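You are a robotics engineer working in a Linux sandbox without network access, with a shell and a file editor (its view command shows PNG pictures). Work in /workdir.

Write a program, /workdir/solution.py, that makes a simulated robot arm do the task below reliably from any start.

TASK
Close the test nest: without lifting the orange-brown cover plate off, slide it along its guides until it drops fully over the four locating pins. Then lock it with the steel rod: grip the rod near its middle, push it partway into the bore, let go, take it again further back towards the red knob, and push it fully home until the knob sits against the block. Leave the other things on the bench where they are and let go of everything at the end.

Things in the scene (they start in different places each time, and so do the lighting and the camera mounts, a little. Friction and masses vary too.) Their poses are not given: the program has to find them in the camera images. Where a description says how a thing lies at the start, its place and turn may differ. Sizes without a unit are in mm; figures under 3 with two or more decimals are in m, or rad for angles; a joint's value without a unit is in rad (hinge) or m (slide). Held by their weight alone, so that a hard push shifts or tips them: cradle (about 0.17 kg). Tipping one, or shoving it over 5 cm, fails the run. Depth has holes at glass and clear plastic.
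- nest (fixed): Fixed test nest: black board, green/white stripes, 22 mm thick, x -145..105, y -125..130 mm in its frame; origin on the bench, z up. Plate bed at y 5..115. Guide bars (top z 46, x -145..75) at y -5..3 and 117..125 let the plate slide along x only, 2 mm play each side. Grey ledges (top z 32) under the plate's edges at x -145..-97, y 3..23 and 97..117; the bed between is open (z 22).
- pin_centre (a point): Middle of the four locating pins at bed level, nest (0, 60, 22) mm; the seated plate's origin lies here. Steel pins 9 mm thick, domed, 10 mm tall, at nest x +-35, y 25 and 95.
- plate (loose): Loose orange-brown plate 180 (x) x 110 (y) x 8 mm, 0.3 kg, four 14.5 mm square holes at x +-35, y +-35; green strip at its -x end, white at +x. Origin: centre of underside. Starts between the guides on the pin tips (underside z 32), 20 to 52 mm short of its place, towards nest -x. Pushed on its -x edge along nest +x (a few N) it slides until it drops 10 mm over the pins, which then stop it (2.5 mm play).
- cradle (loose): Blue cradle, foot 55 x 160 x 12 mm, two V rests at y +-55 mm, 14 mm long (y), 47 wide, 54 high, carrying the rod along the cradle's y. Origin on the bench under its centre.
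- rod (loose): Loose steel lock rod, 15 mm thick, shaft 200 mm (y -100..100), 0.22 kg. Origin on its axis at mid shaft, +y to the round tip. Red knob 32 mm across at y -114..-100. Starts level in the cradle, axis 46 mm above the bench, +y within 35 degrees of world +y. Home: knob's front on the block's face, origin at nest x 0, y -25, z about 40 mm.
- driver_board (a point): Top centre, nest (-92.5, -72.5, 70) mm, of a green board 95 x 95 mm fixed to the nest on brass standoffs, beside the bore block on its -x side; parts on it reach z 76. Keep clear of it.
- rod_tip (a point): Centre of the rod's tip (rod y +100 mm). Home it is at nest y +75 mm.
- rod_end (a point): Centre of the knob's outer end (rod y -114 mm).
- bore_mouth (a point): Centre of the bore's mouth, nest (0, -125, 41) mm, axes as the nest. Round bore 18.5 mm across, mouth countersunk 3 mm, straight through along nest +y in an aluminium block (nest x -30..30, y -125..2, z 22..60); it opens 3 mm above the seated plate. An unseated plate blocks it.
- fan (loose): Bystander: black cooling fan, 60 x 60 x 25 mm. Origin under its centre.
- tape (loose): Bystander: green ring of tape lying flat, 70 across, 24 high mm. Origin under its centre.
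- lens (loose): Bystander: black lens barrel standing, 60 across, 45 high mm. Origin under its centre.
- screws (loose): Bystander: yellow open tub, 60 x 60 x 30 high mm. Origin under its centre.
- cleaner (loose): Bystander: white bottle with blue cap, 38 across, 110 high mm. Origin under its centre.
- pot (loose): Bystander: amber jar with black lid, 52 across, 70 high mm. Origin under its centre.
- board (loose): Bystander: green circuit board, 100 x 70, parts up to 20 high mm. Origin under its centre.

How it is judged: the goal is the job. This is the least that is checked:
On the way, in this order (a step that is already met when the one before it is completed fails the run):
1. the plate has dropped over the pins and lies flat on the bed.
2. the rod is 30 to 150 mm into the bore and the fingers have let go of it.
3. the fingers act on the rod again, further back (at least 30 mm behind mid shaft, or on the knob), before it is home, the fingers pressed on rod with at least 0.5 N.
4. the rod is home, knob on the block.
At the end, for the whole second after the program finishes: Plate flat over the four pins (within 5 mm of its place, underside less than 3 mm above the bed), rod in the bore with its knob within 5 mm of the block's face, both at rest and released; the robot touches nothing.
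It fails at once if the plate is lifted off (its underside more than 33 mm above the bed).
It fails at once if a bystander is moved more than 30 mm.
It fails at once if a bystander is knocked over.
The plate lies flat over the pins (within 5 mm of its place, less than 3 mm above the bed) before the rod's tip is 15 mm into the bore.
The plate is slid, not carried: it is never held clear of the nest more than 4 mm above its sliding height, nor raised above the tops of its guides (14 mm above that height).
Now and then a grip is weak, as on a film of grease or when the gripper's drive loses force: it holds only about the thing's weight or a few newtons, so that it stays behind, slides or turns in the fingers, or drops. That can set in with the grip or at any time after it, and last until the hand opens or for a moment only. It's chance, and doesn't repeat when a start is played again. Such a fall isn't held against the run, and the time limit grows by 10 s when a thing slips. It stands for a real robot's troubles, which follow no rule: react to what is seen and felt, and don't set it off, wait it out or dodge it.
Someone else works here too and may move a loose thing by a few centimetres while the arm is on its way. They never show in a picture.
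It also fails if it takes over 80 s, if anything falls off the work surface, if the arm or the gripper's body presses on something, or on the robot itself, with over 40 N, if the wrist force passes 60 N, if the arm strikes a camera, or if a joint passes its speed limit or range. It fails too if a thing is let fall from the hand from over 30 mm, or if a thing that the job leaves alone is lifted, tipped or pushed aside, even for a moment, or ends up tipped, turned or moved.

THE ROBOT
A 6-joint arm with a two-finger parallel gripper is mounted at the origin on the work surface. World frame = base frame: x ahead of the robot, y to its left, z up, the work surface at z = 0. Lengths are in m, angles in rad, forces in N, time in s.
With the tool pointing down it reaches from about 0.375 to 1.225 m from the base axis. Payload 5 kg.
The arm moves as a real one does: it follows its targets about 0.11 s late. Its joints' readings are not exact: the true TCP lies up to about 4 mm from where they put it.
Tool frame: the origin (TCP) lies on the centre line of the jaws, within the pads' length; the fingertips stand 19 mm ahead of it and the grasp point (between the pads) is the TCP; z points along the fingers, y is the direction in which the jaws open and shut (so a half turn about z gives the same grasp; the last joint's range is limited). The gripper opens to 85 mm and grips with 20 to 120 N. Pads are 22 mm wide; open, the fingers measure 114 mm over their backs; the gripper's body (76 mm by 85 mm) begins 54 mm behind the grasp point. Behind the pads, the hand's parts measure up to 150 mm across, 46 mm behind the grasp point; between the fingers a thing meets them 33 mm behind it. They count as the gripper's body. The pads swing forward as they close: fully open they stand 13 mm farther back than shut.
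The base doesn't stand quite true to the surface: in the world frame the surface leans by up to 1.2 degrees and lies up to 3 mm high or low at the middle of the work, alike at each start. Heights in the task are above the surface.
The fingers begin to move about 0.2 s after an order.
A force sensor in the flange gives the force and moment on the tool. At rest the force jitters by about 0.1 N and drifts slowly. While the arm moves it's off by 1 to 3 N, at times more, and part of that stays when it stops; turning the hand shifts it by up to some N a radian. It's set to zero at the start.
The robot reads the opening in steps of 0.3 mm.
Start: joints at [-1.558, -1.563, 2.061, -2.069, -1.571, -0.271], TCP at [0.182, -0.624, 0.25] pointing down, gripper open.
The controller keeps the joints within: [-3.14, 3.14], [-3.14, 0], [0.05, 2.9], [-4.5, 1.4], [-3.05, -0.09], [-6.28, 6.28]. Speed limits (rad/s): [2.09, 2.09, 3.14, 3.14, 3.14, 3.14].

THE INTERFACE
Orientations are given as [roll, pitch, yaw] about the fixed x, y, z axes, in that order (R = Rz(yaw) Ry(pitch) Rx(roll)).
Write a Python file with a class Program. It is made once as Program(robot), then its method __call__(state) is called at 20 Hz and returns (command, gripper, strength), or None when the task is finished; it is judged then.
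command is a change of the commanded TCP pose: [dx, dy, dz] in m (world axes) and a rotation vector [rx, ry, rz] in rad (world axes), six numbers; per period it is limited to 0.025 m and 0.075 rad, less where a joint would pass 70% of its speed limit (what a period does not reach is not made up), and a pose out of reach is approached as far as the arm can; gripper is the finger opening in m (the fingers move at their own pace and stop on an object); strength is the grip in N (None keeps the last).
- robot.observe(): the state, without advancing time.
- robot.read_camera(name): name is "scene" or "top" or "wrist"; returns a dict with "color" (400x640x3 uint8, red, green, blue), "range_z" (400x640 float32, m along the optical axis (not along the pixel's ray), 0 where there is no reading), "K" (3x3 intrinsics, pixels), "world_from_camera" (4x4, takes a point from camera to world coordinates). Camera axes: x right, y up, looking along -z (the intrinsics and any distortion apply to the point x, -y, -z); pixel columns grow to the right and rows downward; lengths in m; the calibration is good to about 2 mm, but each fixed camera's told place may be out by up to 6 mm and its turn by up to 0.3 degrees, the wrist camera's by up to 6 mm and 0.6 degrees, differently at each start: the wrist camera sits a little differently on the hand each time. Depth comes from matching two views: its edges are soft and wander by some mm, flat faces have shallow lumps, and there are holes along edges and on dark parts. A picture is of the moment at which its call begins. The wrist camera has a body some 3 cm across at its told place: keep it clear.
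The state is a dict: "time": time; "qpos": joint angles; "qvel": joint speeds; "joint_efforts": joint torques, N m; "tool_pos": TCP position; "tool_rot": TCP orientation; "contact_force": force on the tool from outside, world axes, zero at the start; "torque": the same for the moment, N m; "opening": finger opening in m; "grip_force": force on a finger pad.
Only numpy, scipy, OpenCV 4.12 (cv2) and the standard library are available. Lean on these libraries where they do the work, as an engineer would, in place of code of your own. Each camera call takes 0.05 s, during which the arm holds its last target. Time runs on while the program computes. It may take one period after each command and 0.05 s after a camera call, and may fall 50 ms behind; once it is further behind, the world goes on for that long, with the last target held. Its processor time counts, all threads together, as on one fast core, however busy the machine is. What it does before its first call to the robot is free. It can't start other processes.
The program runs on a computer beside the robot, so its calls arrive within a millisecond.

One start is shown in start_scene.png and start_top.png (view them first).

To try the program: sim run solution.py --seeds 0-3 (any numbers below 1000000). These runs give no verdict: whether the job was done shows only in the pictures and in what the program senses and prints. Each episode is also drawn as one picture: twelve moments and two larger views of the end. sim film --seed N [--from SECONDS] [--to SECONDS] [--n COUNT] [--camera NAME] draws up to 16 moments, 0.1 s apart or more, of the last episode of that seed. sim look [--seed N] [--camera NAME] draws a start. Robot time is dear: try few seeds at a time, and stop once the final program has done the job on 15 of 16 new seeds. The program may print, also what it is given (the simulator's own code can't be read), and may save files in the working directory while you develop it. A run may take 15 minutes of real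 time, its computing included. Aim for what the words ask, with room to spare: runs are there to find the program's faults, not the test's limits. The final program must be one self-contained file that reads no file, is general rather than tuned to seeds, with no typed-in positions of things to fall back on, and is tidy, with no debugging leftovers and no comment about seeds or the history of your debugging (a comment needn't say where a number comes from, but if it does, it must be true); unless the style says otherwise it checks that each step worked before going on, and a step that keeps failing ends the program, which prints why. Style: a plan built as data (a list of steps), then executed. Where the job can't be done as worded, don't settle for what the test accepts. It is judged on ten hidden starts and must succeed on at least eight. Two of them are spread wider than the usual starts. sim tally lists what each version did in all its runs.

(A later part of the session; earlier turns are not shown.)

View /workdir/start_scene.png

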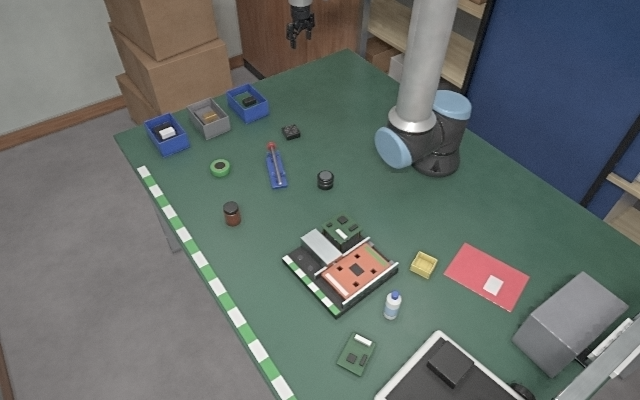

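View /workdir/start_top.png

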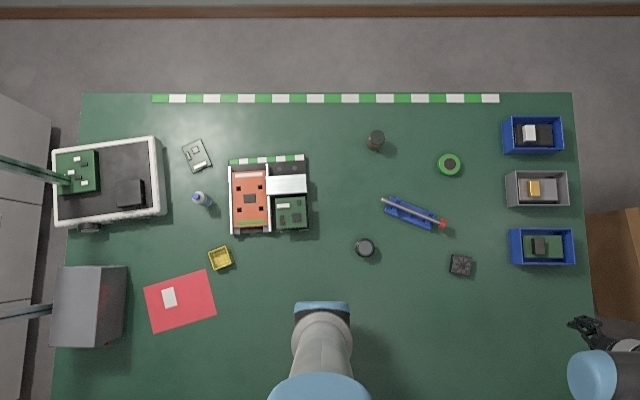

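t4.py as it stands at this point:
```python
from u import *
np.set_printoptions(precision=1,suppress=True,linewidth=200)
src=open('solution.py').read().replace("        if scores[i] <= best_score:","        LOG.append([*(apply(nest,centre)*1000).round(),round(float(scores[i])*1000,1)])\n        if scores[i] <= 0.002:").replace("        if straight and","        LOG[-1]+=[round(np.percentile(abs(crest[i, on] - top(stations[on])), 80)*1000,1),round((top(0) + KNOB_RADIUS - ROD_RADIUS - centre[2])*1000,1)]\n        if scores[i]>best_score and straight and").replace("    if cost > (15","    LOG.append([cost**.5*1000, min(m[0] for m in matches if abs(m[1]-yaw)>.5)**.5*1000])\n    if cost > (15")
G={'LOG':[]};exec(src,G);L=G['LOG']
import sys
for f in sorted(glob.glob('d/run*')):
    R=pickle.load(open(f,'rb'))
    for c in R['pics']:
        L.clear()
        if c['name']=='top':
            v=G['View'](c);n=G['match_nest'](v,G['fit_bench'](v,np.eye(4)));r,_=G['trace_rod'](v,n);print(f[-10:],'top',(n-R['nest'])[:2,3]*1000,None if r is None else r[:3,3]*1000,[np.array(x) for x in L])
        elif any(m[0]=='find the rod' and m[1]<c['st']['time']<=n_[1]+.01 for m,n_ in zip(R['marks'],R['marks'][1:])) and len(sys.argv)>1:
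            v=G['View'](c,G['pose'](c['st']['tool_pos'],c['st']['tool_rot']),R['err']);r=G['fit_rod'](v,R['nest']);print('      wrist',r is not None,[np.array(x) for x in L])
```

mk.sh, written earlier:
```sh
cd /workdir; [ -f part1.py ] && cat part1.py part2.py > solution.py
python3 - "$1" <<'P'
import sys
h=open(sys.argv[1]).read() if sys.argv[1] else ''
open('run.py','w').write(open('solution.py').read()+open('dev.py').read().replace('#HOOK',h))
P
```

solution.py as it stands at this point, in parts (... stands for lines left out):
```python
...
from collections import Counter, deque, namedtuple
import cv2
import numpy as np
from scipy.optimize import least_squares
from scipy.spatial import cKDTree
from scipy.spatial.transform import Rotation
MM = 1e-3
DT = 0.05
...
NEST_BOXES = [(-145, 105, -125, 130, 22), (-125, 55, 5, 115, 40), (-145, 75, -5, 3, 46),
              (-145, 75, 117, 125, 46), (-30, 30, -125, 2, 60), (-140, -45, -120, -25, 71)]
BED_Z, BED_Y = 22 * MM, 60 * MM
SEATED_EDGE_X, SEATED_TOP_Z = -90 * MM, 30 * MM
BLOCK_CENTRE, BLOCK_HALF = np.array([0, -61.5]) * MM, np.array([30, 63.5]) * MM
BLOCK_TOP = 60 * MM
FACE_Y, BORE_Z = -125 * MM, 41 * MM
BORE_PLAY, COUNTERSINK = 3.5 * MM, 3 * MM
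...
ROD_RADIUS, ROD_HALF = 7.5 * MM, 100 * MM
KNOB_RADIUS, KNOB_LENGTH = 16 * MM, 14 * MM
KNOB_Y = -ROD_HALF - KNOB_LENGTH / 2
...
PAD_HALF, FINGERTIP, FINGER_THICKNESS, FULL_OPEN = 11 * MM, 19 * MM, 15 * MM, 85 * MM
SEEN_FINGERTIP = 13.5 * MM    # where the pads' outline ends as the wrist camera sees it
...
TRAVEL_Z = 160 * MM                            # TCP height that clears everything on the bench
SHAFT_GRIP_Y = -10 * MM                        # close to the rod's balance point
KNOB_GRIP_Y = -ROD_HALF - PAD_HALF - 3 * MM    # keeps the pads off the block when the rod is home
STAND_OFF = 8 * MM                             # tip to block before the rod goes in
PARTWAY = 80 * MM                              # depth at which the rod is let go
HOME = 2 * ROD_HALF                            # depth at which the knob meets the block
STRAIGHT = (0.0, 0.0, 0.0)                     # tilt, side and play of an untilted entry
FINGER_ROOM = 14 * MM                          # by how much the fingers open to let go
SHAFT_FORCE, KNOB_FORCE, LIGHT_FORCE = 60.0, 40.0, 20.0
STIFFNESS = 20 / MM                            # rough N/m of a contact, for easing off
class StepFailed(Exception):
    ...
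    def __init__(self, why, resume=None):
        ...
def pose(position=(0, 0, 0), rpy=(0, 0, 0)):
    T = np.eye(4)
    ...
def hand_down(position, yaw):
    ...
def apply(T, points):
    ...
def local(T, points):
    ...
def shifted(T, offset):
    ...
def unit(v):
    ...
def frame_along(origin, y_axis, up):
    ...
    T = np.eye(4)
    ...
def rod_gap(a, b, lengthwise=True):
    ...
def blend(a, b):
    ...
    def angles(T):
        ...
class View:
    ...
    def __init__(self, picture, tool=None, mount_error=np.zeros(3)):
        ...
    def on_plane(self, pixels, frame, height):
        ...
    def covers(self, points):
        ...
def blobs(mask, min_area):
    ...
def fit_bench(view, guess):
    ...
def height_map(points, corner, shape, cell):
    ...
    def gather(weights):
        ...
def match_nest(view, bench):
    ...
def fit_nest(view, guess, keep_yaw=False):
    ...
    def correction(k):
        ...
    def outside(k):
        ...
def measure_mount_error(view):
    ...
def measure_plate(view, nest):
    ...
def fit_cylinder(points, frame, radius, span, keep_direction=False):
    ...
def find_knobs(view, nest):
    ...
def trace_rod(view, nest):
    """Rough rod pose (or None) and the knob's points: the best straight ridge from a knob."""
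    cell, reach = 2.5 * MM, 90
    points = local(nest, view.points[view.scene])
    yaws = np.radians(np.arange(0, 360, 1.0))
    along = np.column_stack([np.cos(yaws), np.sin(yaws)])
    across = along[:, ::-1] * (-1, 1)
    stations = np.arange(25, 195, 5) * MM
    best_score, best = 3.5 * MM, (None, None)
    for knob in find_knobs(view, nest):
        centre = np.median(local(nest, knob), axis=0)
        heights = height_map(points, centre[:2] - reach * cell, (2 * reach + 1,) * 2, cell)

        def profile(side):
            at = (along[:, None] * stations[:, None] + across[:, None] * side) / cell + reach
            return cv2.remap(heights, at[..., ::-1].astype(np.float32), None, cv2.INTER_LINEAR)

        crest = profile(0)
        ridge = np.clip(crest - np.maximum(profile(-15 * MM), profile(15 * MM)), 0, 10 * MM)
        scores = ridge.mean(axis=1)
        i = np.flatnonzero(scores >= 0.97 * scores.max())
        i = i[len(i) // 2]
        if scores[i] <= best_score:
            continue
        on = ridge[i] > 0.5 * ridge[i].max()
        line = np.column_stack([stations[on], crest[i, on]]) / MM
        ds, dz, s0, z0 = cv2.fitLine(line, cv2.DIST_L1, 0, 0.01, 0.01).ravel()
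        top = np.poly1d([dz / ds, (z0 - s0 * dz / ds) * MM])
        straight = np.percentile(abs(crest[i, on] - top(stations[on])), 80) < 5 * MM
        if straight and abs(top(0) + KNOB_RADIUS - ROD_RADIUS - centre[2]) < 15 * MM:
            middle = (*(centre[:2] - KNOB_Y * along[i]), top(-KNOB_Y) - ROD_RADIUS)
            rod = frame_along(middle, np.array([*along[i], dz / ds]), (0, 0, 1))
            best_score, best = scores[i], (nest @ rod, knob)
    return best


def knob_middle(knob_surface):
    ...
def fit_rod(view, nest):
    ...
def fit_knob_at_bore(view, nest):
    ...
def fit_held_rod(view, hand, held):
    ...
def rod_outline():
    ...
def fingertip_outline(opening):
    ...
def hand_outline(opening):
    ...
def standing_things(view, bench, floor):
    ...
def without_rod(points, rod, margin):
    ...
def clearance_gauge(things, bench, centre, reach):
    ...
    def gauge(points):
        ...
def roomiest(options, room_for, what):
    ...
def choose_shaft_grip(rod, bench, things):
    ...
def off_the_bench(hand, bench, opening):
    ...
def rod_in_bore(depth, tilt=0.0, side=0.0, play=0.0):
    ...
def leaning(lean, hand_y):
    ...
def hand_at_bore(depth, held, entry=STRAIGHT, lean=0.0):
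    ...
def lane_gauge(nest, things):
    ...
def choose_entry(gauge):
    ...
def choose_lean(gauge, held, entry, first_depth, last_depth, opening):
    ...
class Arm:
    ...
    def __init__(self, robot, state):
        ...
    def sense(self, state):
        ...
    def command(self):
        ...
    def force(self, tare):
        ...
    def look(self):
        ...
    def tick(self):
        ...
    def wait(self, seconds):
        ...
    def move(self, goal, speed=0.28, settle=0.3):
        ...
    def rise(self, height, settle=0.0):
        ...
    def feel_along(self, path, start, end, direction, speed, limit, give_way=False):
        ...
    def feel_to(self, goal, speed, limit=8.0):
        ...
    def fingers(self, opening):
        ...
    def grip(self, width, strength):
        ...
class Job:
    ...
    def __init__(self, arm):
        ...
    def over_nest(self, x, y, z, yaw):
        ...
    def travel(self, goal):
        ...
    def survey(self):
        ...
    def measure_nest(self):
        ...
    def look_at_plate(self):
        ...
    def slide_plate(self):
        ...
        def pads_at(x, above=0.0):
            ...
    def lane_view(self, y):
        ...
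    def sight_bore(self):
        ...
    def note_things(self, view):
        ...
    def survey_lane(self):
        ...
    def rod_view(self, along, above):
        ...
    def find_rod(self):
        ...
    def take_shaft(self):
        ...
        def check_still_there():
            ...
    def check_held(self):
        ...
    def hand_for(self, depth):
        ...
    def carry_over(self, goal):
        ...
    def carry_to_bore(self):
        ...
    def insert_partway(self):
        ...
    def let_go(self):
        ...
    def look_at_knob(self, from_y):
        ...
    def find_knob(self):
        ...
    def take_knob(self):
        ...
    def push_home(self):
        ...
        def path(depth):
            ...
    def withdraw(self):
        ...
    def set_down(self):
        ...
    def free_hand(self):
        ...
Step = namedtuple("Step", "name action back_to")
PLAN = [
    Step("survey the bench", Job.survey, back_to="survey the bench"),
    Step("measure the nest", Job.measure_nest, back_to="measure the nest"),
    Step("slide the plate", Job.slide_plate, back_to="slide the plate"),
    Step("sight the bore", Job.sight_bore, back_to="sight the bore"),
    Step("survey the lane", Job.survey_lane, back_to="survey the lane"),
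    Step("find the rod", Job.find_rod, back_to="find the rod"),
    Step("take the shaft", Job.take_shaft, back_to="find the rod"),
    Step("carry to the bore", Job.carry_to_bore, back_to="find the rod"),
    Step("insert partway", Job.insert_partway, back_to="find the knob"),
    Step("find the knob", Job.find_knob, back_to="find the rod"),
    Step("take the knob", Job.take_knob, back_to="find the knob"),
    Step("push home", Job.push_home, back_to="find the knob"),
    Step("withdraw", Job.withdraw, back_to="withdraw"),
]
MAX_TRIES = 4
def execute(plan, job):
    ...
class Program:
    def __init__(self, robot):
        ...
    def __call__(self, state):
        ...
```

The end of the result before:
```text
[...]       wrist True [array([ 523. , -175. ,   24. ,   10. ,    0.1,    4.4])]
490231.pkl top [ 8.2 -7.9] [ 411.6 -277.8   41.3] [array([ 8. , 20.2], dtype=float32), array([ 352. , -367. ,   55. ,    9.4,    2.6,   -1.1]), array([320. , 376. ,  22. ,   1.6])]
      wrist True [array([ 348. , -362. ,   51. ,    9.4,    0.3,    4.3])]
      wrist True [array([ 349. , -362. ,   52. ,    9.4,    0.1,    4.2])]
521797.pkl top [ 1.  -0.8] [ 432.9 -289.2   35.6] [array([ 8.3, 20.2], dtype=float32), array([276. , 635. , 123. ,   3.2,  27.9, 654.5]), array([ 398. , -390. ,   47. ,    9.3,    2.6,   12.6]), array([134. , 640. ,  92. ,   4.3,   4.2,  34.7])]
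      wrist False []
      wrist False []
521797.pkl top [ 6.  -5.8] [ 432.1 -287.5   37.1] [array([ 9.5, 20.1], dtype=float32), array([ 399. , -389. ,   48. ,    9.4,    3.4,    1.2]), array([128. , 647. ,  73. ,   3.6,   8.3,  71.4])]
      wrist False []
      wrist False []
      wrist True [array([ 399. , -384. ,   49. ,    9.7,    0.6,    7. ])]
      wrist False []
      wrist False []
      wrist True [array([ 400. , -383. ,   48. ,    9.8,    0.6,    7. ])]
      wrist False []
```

```bash
cd /workdir; python3 - <<'E'
s=open('solution.py').read()
def rep(a,b,n=1):
    global s
    assert s.count(a)==n,(a,s.count(a));s=s.replace(a,b)
rep('''        straight = np.percentile(abs(crest[i, on] - top(stations[on])), 80) < 5 * MM
        if straight and abs(top(0) + KNOB_RADIUS - ROD_RADIUS - centre[2]) < 15 * MM:''','''        if abs(top(0) - centre[2]) < 22 * MM:''')
rep('best_score, best = 3.5 * MM','best_score, best = 5.5 * MM')
rep('the best straight ridge from a knob.','the best ridge that runs into a knob.')
open('solution.py','w').write(s)
E
python3 t4.py | cut -c1-75; bash mk.sh h_drop2.py; sim run run.py --seeds 5
```

```text
995509.pkl top [ 0.5 -7.7] [ 448.1 -297.8   45.6] [array([ 8.3, 19.9], dtyp
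175308.pkl top [ 4.9 -4.9] [ 565.6 -374.2   37.7] [array([ 8.9, 19.6], dtyp
208136.pkl top [-7.  -2.5] [ 565.4 -279.    38.7] [array([ 8.7, 20.4], dtyp
256424.pkl top [ 7.1 -5.3] [ 653.  -294.4   32.4] [array([ 8.5, 20.1], dtyp
297182.pkl top [ 8.4 -2. ] [ 419.8 -336.4   40.6] [array([ 7.7, 20.1], dtyp
344964.pkl top [ 7.5 -1.4] [ 518.8 -369.8   33.2] [array([ 8.3, 20.3], dtyp
385545.pkl top [ 4.4 -3. ] [ 504.2 -300.3   39.1] [array([ 7.9, 20.4], dtyp
490231.pkl top [ 8.2 -7.9] [ 411.6 -277.8   41.3] [array([ 8. , 20.2], dtyp
521797.pkl top [ 1.  -0.8] [ 432.9 -289.2   35.6] [array([ 8.3, 20.2], dtyp
521797.pkl top [ 6.  -5.8] [ 432.1 -287.5   37.1] [array([ 9.5, 20.1], dtyp
seed 5: ran (61.25 s, 0.45 s of it while the program computed)
  peaks (forces smoothed over 0.04 s; joint_speed as a share of its limit): {'wrist_N': 13.81, 'joint_speed': 0.54}
  printed:
    0.0 survey the bench
    0.0 measure the nest
         measure_mount_error [4.2 2.5 4.2]
         fit_nest [597.1 130.6  -0.2   0.6   0.4  -6.3]
    3.6 slide the plate
         measure_plate [-139.1   40.2]
         measure_plate [-139.3   39.9]
         feel 22.0/22.0 against 0.9 side 1.2 off [0. 0. 0.]
         feel -88.5/-88.5 against 1.7 side 1.3 off [0. 0. 0.]
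         measure_plate [-89.   30.2]
    11.3 sight the bore
         fit_nest [599.  130.7   0.8   0.7   0.3  -6.3]
    14.4 survey the lane
    16.0 find the rod
         fit_rod [ 434.9 -286.7   42.6    0.8    0.5  -18.8]
         fit_rod [ 435.3 -287.2   42.9    0.8    0.5  -18.7]
    18.3 take the shaft
         room 12.7 (first 12.7) the fingers beside the rod
         room 20.0 (first 20.0) the rod on its way into the bore
         choose_entry (array([0., 0.]), 0.0)
         room 20.0 (first 20.0) the hand before the bore
         choose_lean 0.0
         fit_held_rod [ 10.   -0.2   0.2 179.9   0.   90.1]
         feel 36.0/36.0 against 1.0 side 1.1 off [0. 0. 0.]
         fit_held_rod [ 10.    0.1   0.2 179.9  -0.   89.9]
         fit_held_rod [  10.    -0.2    0.5 -179.9   -0.    90.1]
    22.1 carry to the bore
         fit_held_rod [  10.     0.1    0.5 -179.9    0.    89.9]
         feel 58.3/58.3 against 1.3 side 1.1 off [0. 0. 0.]
         fit_held_rod [  10.    -0.1    0.5 -179.9    0.    90. ]
    26.4 insert partway
         feel 22.0/22.0 against 0.9 side 1.1 off [0. 0. 0.]
    'insert partway' failed: TEST lost at 22 mm
    29.9 find the knob
         fit_knob_at_bore [   0.1 -311.2   16.5]
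    'find the knob' failed: the rod is not far enough into the bore
    32.0 find the rod
         fit_rod [575.9 -71.6  27.8   7.6   0.5  -6.8]
         fit_rod [576.6 -72.2  28.    7.7   0.5  -6.7]
    34.3 take the shaft
         room 20.0 (first 20.0) the fingers beside the rod
         room 20.0 (first 20.0) the rod on its way into the bore
         choose_entry (array([0., 0.]), 0.0)
         room 20.0 (first 20.0) the hand before the bore
         choose_lean 0.0
         fit_held_rod [ -6.8   0.   -0.2 179.9  -0.   90.2]
         feel 36.0/36.0 against 1.1 side 1.0 off [0. 0. 0.]
         fit_held_rod [  10.     0.3   -0.  -180.    -0.    90. ]
         feel 28.5/28.5 against 4.2 side 11.2 off [0. 0. 0.]
         fit_held_rod [  10.     0.     0.1 -180.    -0.    90.1]
    39.6 carry to the bore
         fit_held_rod [  10.    -0.     0.1 -180.    -0.    90.1]
         feel 69.2/69.2 against 1.6 side 1.5 off [0. 0. 0.]
         fit_held_rod [  10.    -0.1    0.2 -179.9   -0.    90.2]
    43.2 insert partway
         feel 80.0/80.0 against 1.3 side 1.6 off [0. 0. 0.]
    47.7 find the knob
         fit_knob_at_bore [   0.3 -253.1   32. ]
    50.0 take the knob
         room 20.0 (first 20.0) the hand before the bore
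         choose_lean 0.0
         feel 40.0/40.0 against 1.5 side 0.9 off [0. 0. 0.]
    52.6 push home
         feel 199.9/203.0 against 14.3 side 1.9 off [-0. -0. -0.]
         fit_knob_at_bore [  -0.5 -132.3   38.8]
    59.1 withdraw
    Done: the plate is over its pins and the rod is home.
    /workdir/d/run_1799218618276.pkl
seed 5 drawn, picture: /workdir/pics/film_14_5.png
1 run
```

```bash
cd /workdir; python3 - <<'E'
import re,ast
s=open('solution.py').read();t=ast.parse(s)
names=[n.name for n in ast.walk(t) if isinstance(n,(ast.FunctionDef,ast.ClassDef))]+re.findall(r'\b[A-Z][A-Z_]{2,}\b',s)
print({n for n in names if len(re.findall(r'\b'+n+r'\b',s))<2},max(map(len,s.splitlines())),len(s.splitlines()))
E
md5sum solution.py; sim run solution.py --seeds 1000-1003
```

```text
{'INTER_LINEAR', '__call__', 'CC_STAT_AREA', 'RETR_EXTERNAL', 'Program', 'MORPH_OPEN', 'CHAIN_APPROX_NONE', 'TM_SQDIFF', 'BORDER_CONSTANT'} 100 1058
bc005ee769f84c1f4505ef617ef01e32  solution.py
seed 1000: ran (43.54 s, 0.34 s of it while the program computed)
  peaks (forces smoothed over 0.04 s; joint_speed as a share of its limit): {'wrist_N': 12.81, 'joint_speed': 0.54}
  printed:
    Done: the plate is over its pins and the rod is home.
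seed 1001: ran (43.89 s, 0.34 s of it while the program computed)
  peaks (forces smoothed over 0.04 s; joint_speed as a share of its limit): {'wrist_N': 12.34, 'joint_speed': 0.49}
  printed:
    Done: the plate is over its pins and the rod is home.
seed 1002: ran (44.23 s, 0.33 s of it while the program computed)
  peaks (forces smoothed over 0.04 s; joint_speed as a share of its limit): {'wrist_N': 11.32, 'joint_speed': 0.53}
  printed:
    Done: the plate is over its pins and the rod is home.
seed 1003: ran (44.01 s, 0.41 s of it while the program computed)
  peaks (forces smoothed over 0.04 s; joint_speed as a share of its limit): {'wrist_N': 12.68, 'joint_speed': 0.5}
  printed:
    Done: the plate is over its pins and the rod is home.
seed 1000 drawn, picture: /workdir/pics/film_18_1000.png
seed 1001 drawn, picture: /workdir/pics/film_18_1001.png
seed 1002 drawn, picture: /workdir/pics/film_18_1002.png
seed 1003 drawn, picture: /workdir/pics/film_18_1003.png
4 run
```

```bash
cd /workdir; cat > ends.py <<'E'
import cv2,numpy as np,glob,sys,subprocess,os
rows=[]
for s in sys.argv[1:]:
    f=max(glob.glob(f'pics/film_*_{s}.png'),key=os.path.getmtime);im=cv2.imread(f)
    p=subprocess.run(['sim','look','--seed',s,'--camera','top'],capture_output=True,text=True).stdout.split()[1]
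    a=cv2.resize(cv2.imread(p),None,fx=1.125,fy=1.125)[:,60:660]
    rows.append(np.hstack([a,im[675:,600:],im[675:,:600]])[60:400])
cv2.imwrite('m.png',np.vstack(rows))
E
python3 ends.py 1000 1001 1002 1003
```

View /workdir/m.png

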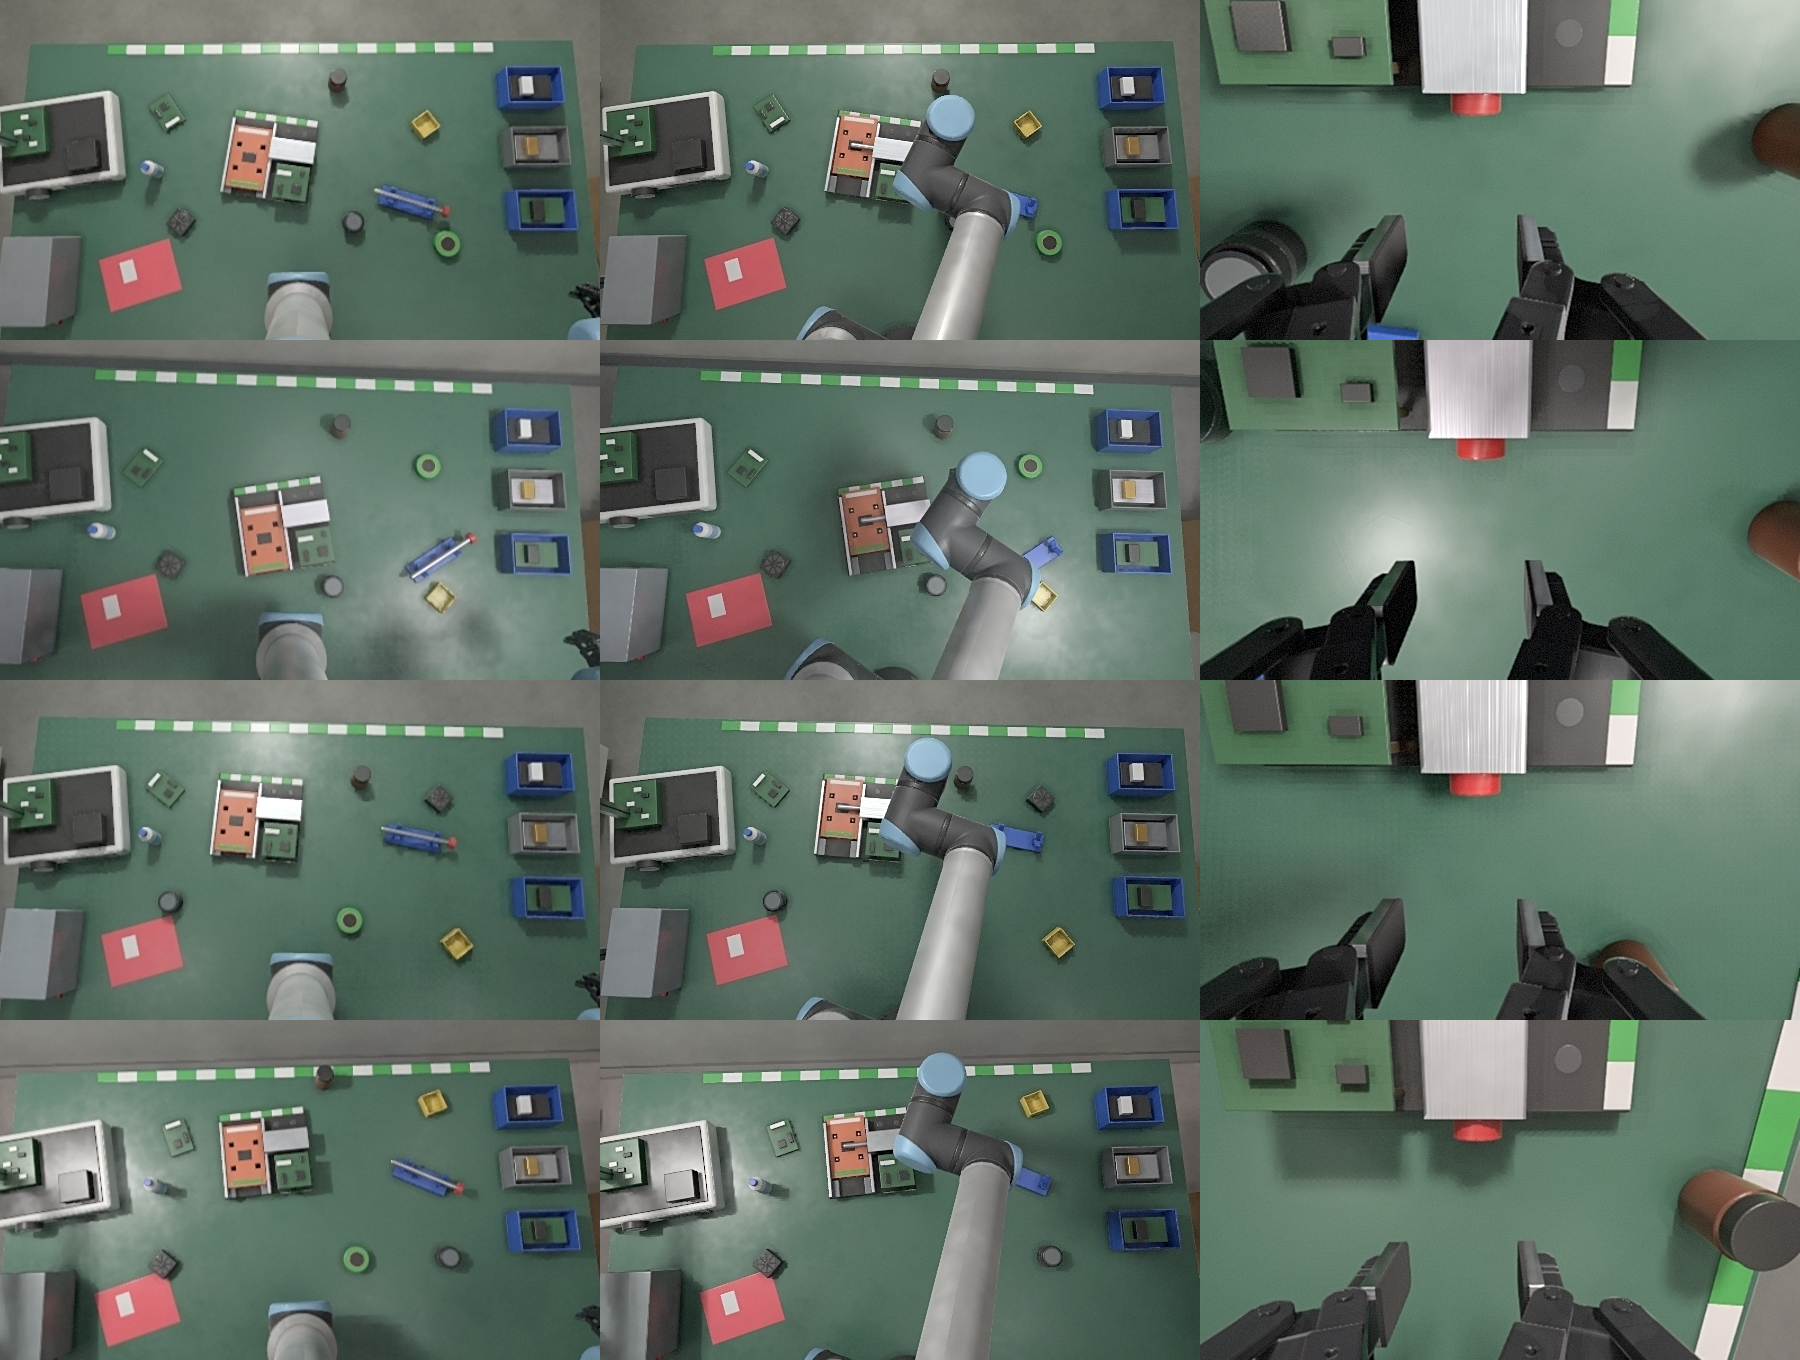

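```bash
cd /workdir; sim run solution.py --seeds 1004-1007 | grep -v drawn; python3 ends.py 1004 1005 1006 1007
```

View /workdir/m.png

```text
seed 1004: ran (44.23 s, 0.43 s of it while the program computed)
  peaks (forces smoothed over 0.04 s; joint_speed as a share of its limit): {'wrist_N': 18.08, 'joint_speed': 0.53}
  printed:
    Done: the plate is over its pins and the rod is home.
seed 1005: ran (44.48 s, 0.43 s of it while the program computed)
  peaks (forces smoothed over 0.04 s; joint_speed as a share of its limit): {'wrist_N': 13.34, 'joint_speed': 0.52}
  printed:
    Done: the plate is over its pins and the rod is home.
seed 1006: ran (43.5 s, 0.45 s of it while the program computed)
  peaks (forces smoothed over 0.04 s; joint_speed as a share of its limit): {'wrist_N': 14.36, 'joint_speed': 0.53}
  printed:
    Done: the plate is over its pins and the rod is home.
seed 1007: ran (43.88 s, 0.43 s of it while the program computed)
  peaks (forces smoothed over 0.04 s; joint_speed as a share of its limit): {'wrist_N': 13.65, 'joint_speed': 0.56}
  printed:
    Done: the plate is over its pins and the rod is home.
4 run
```

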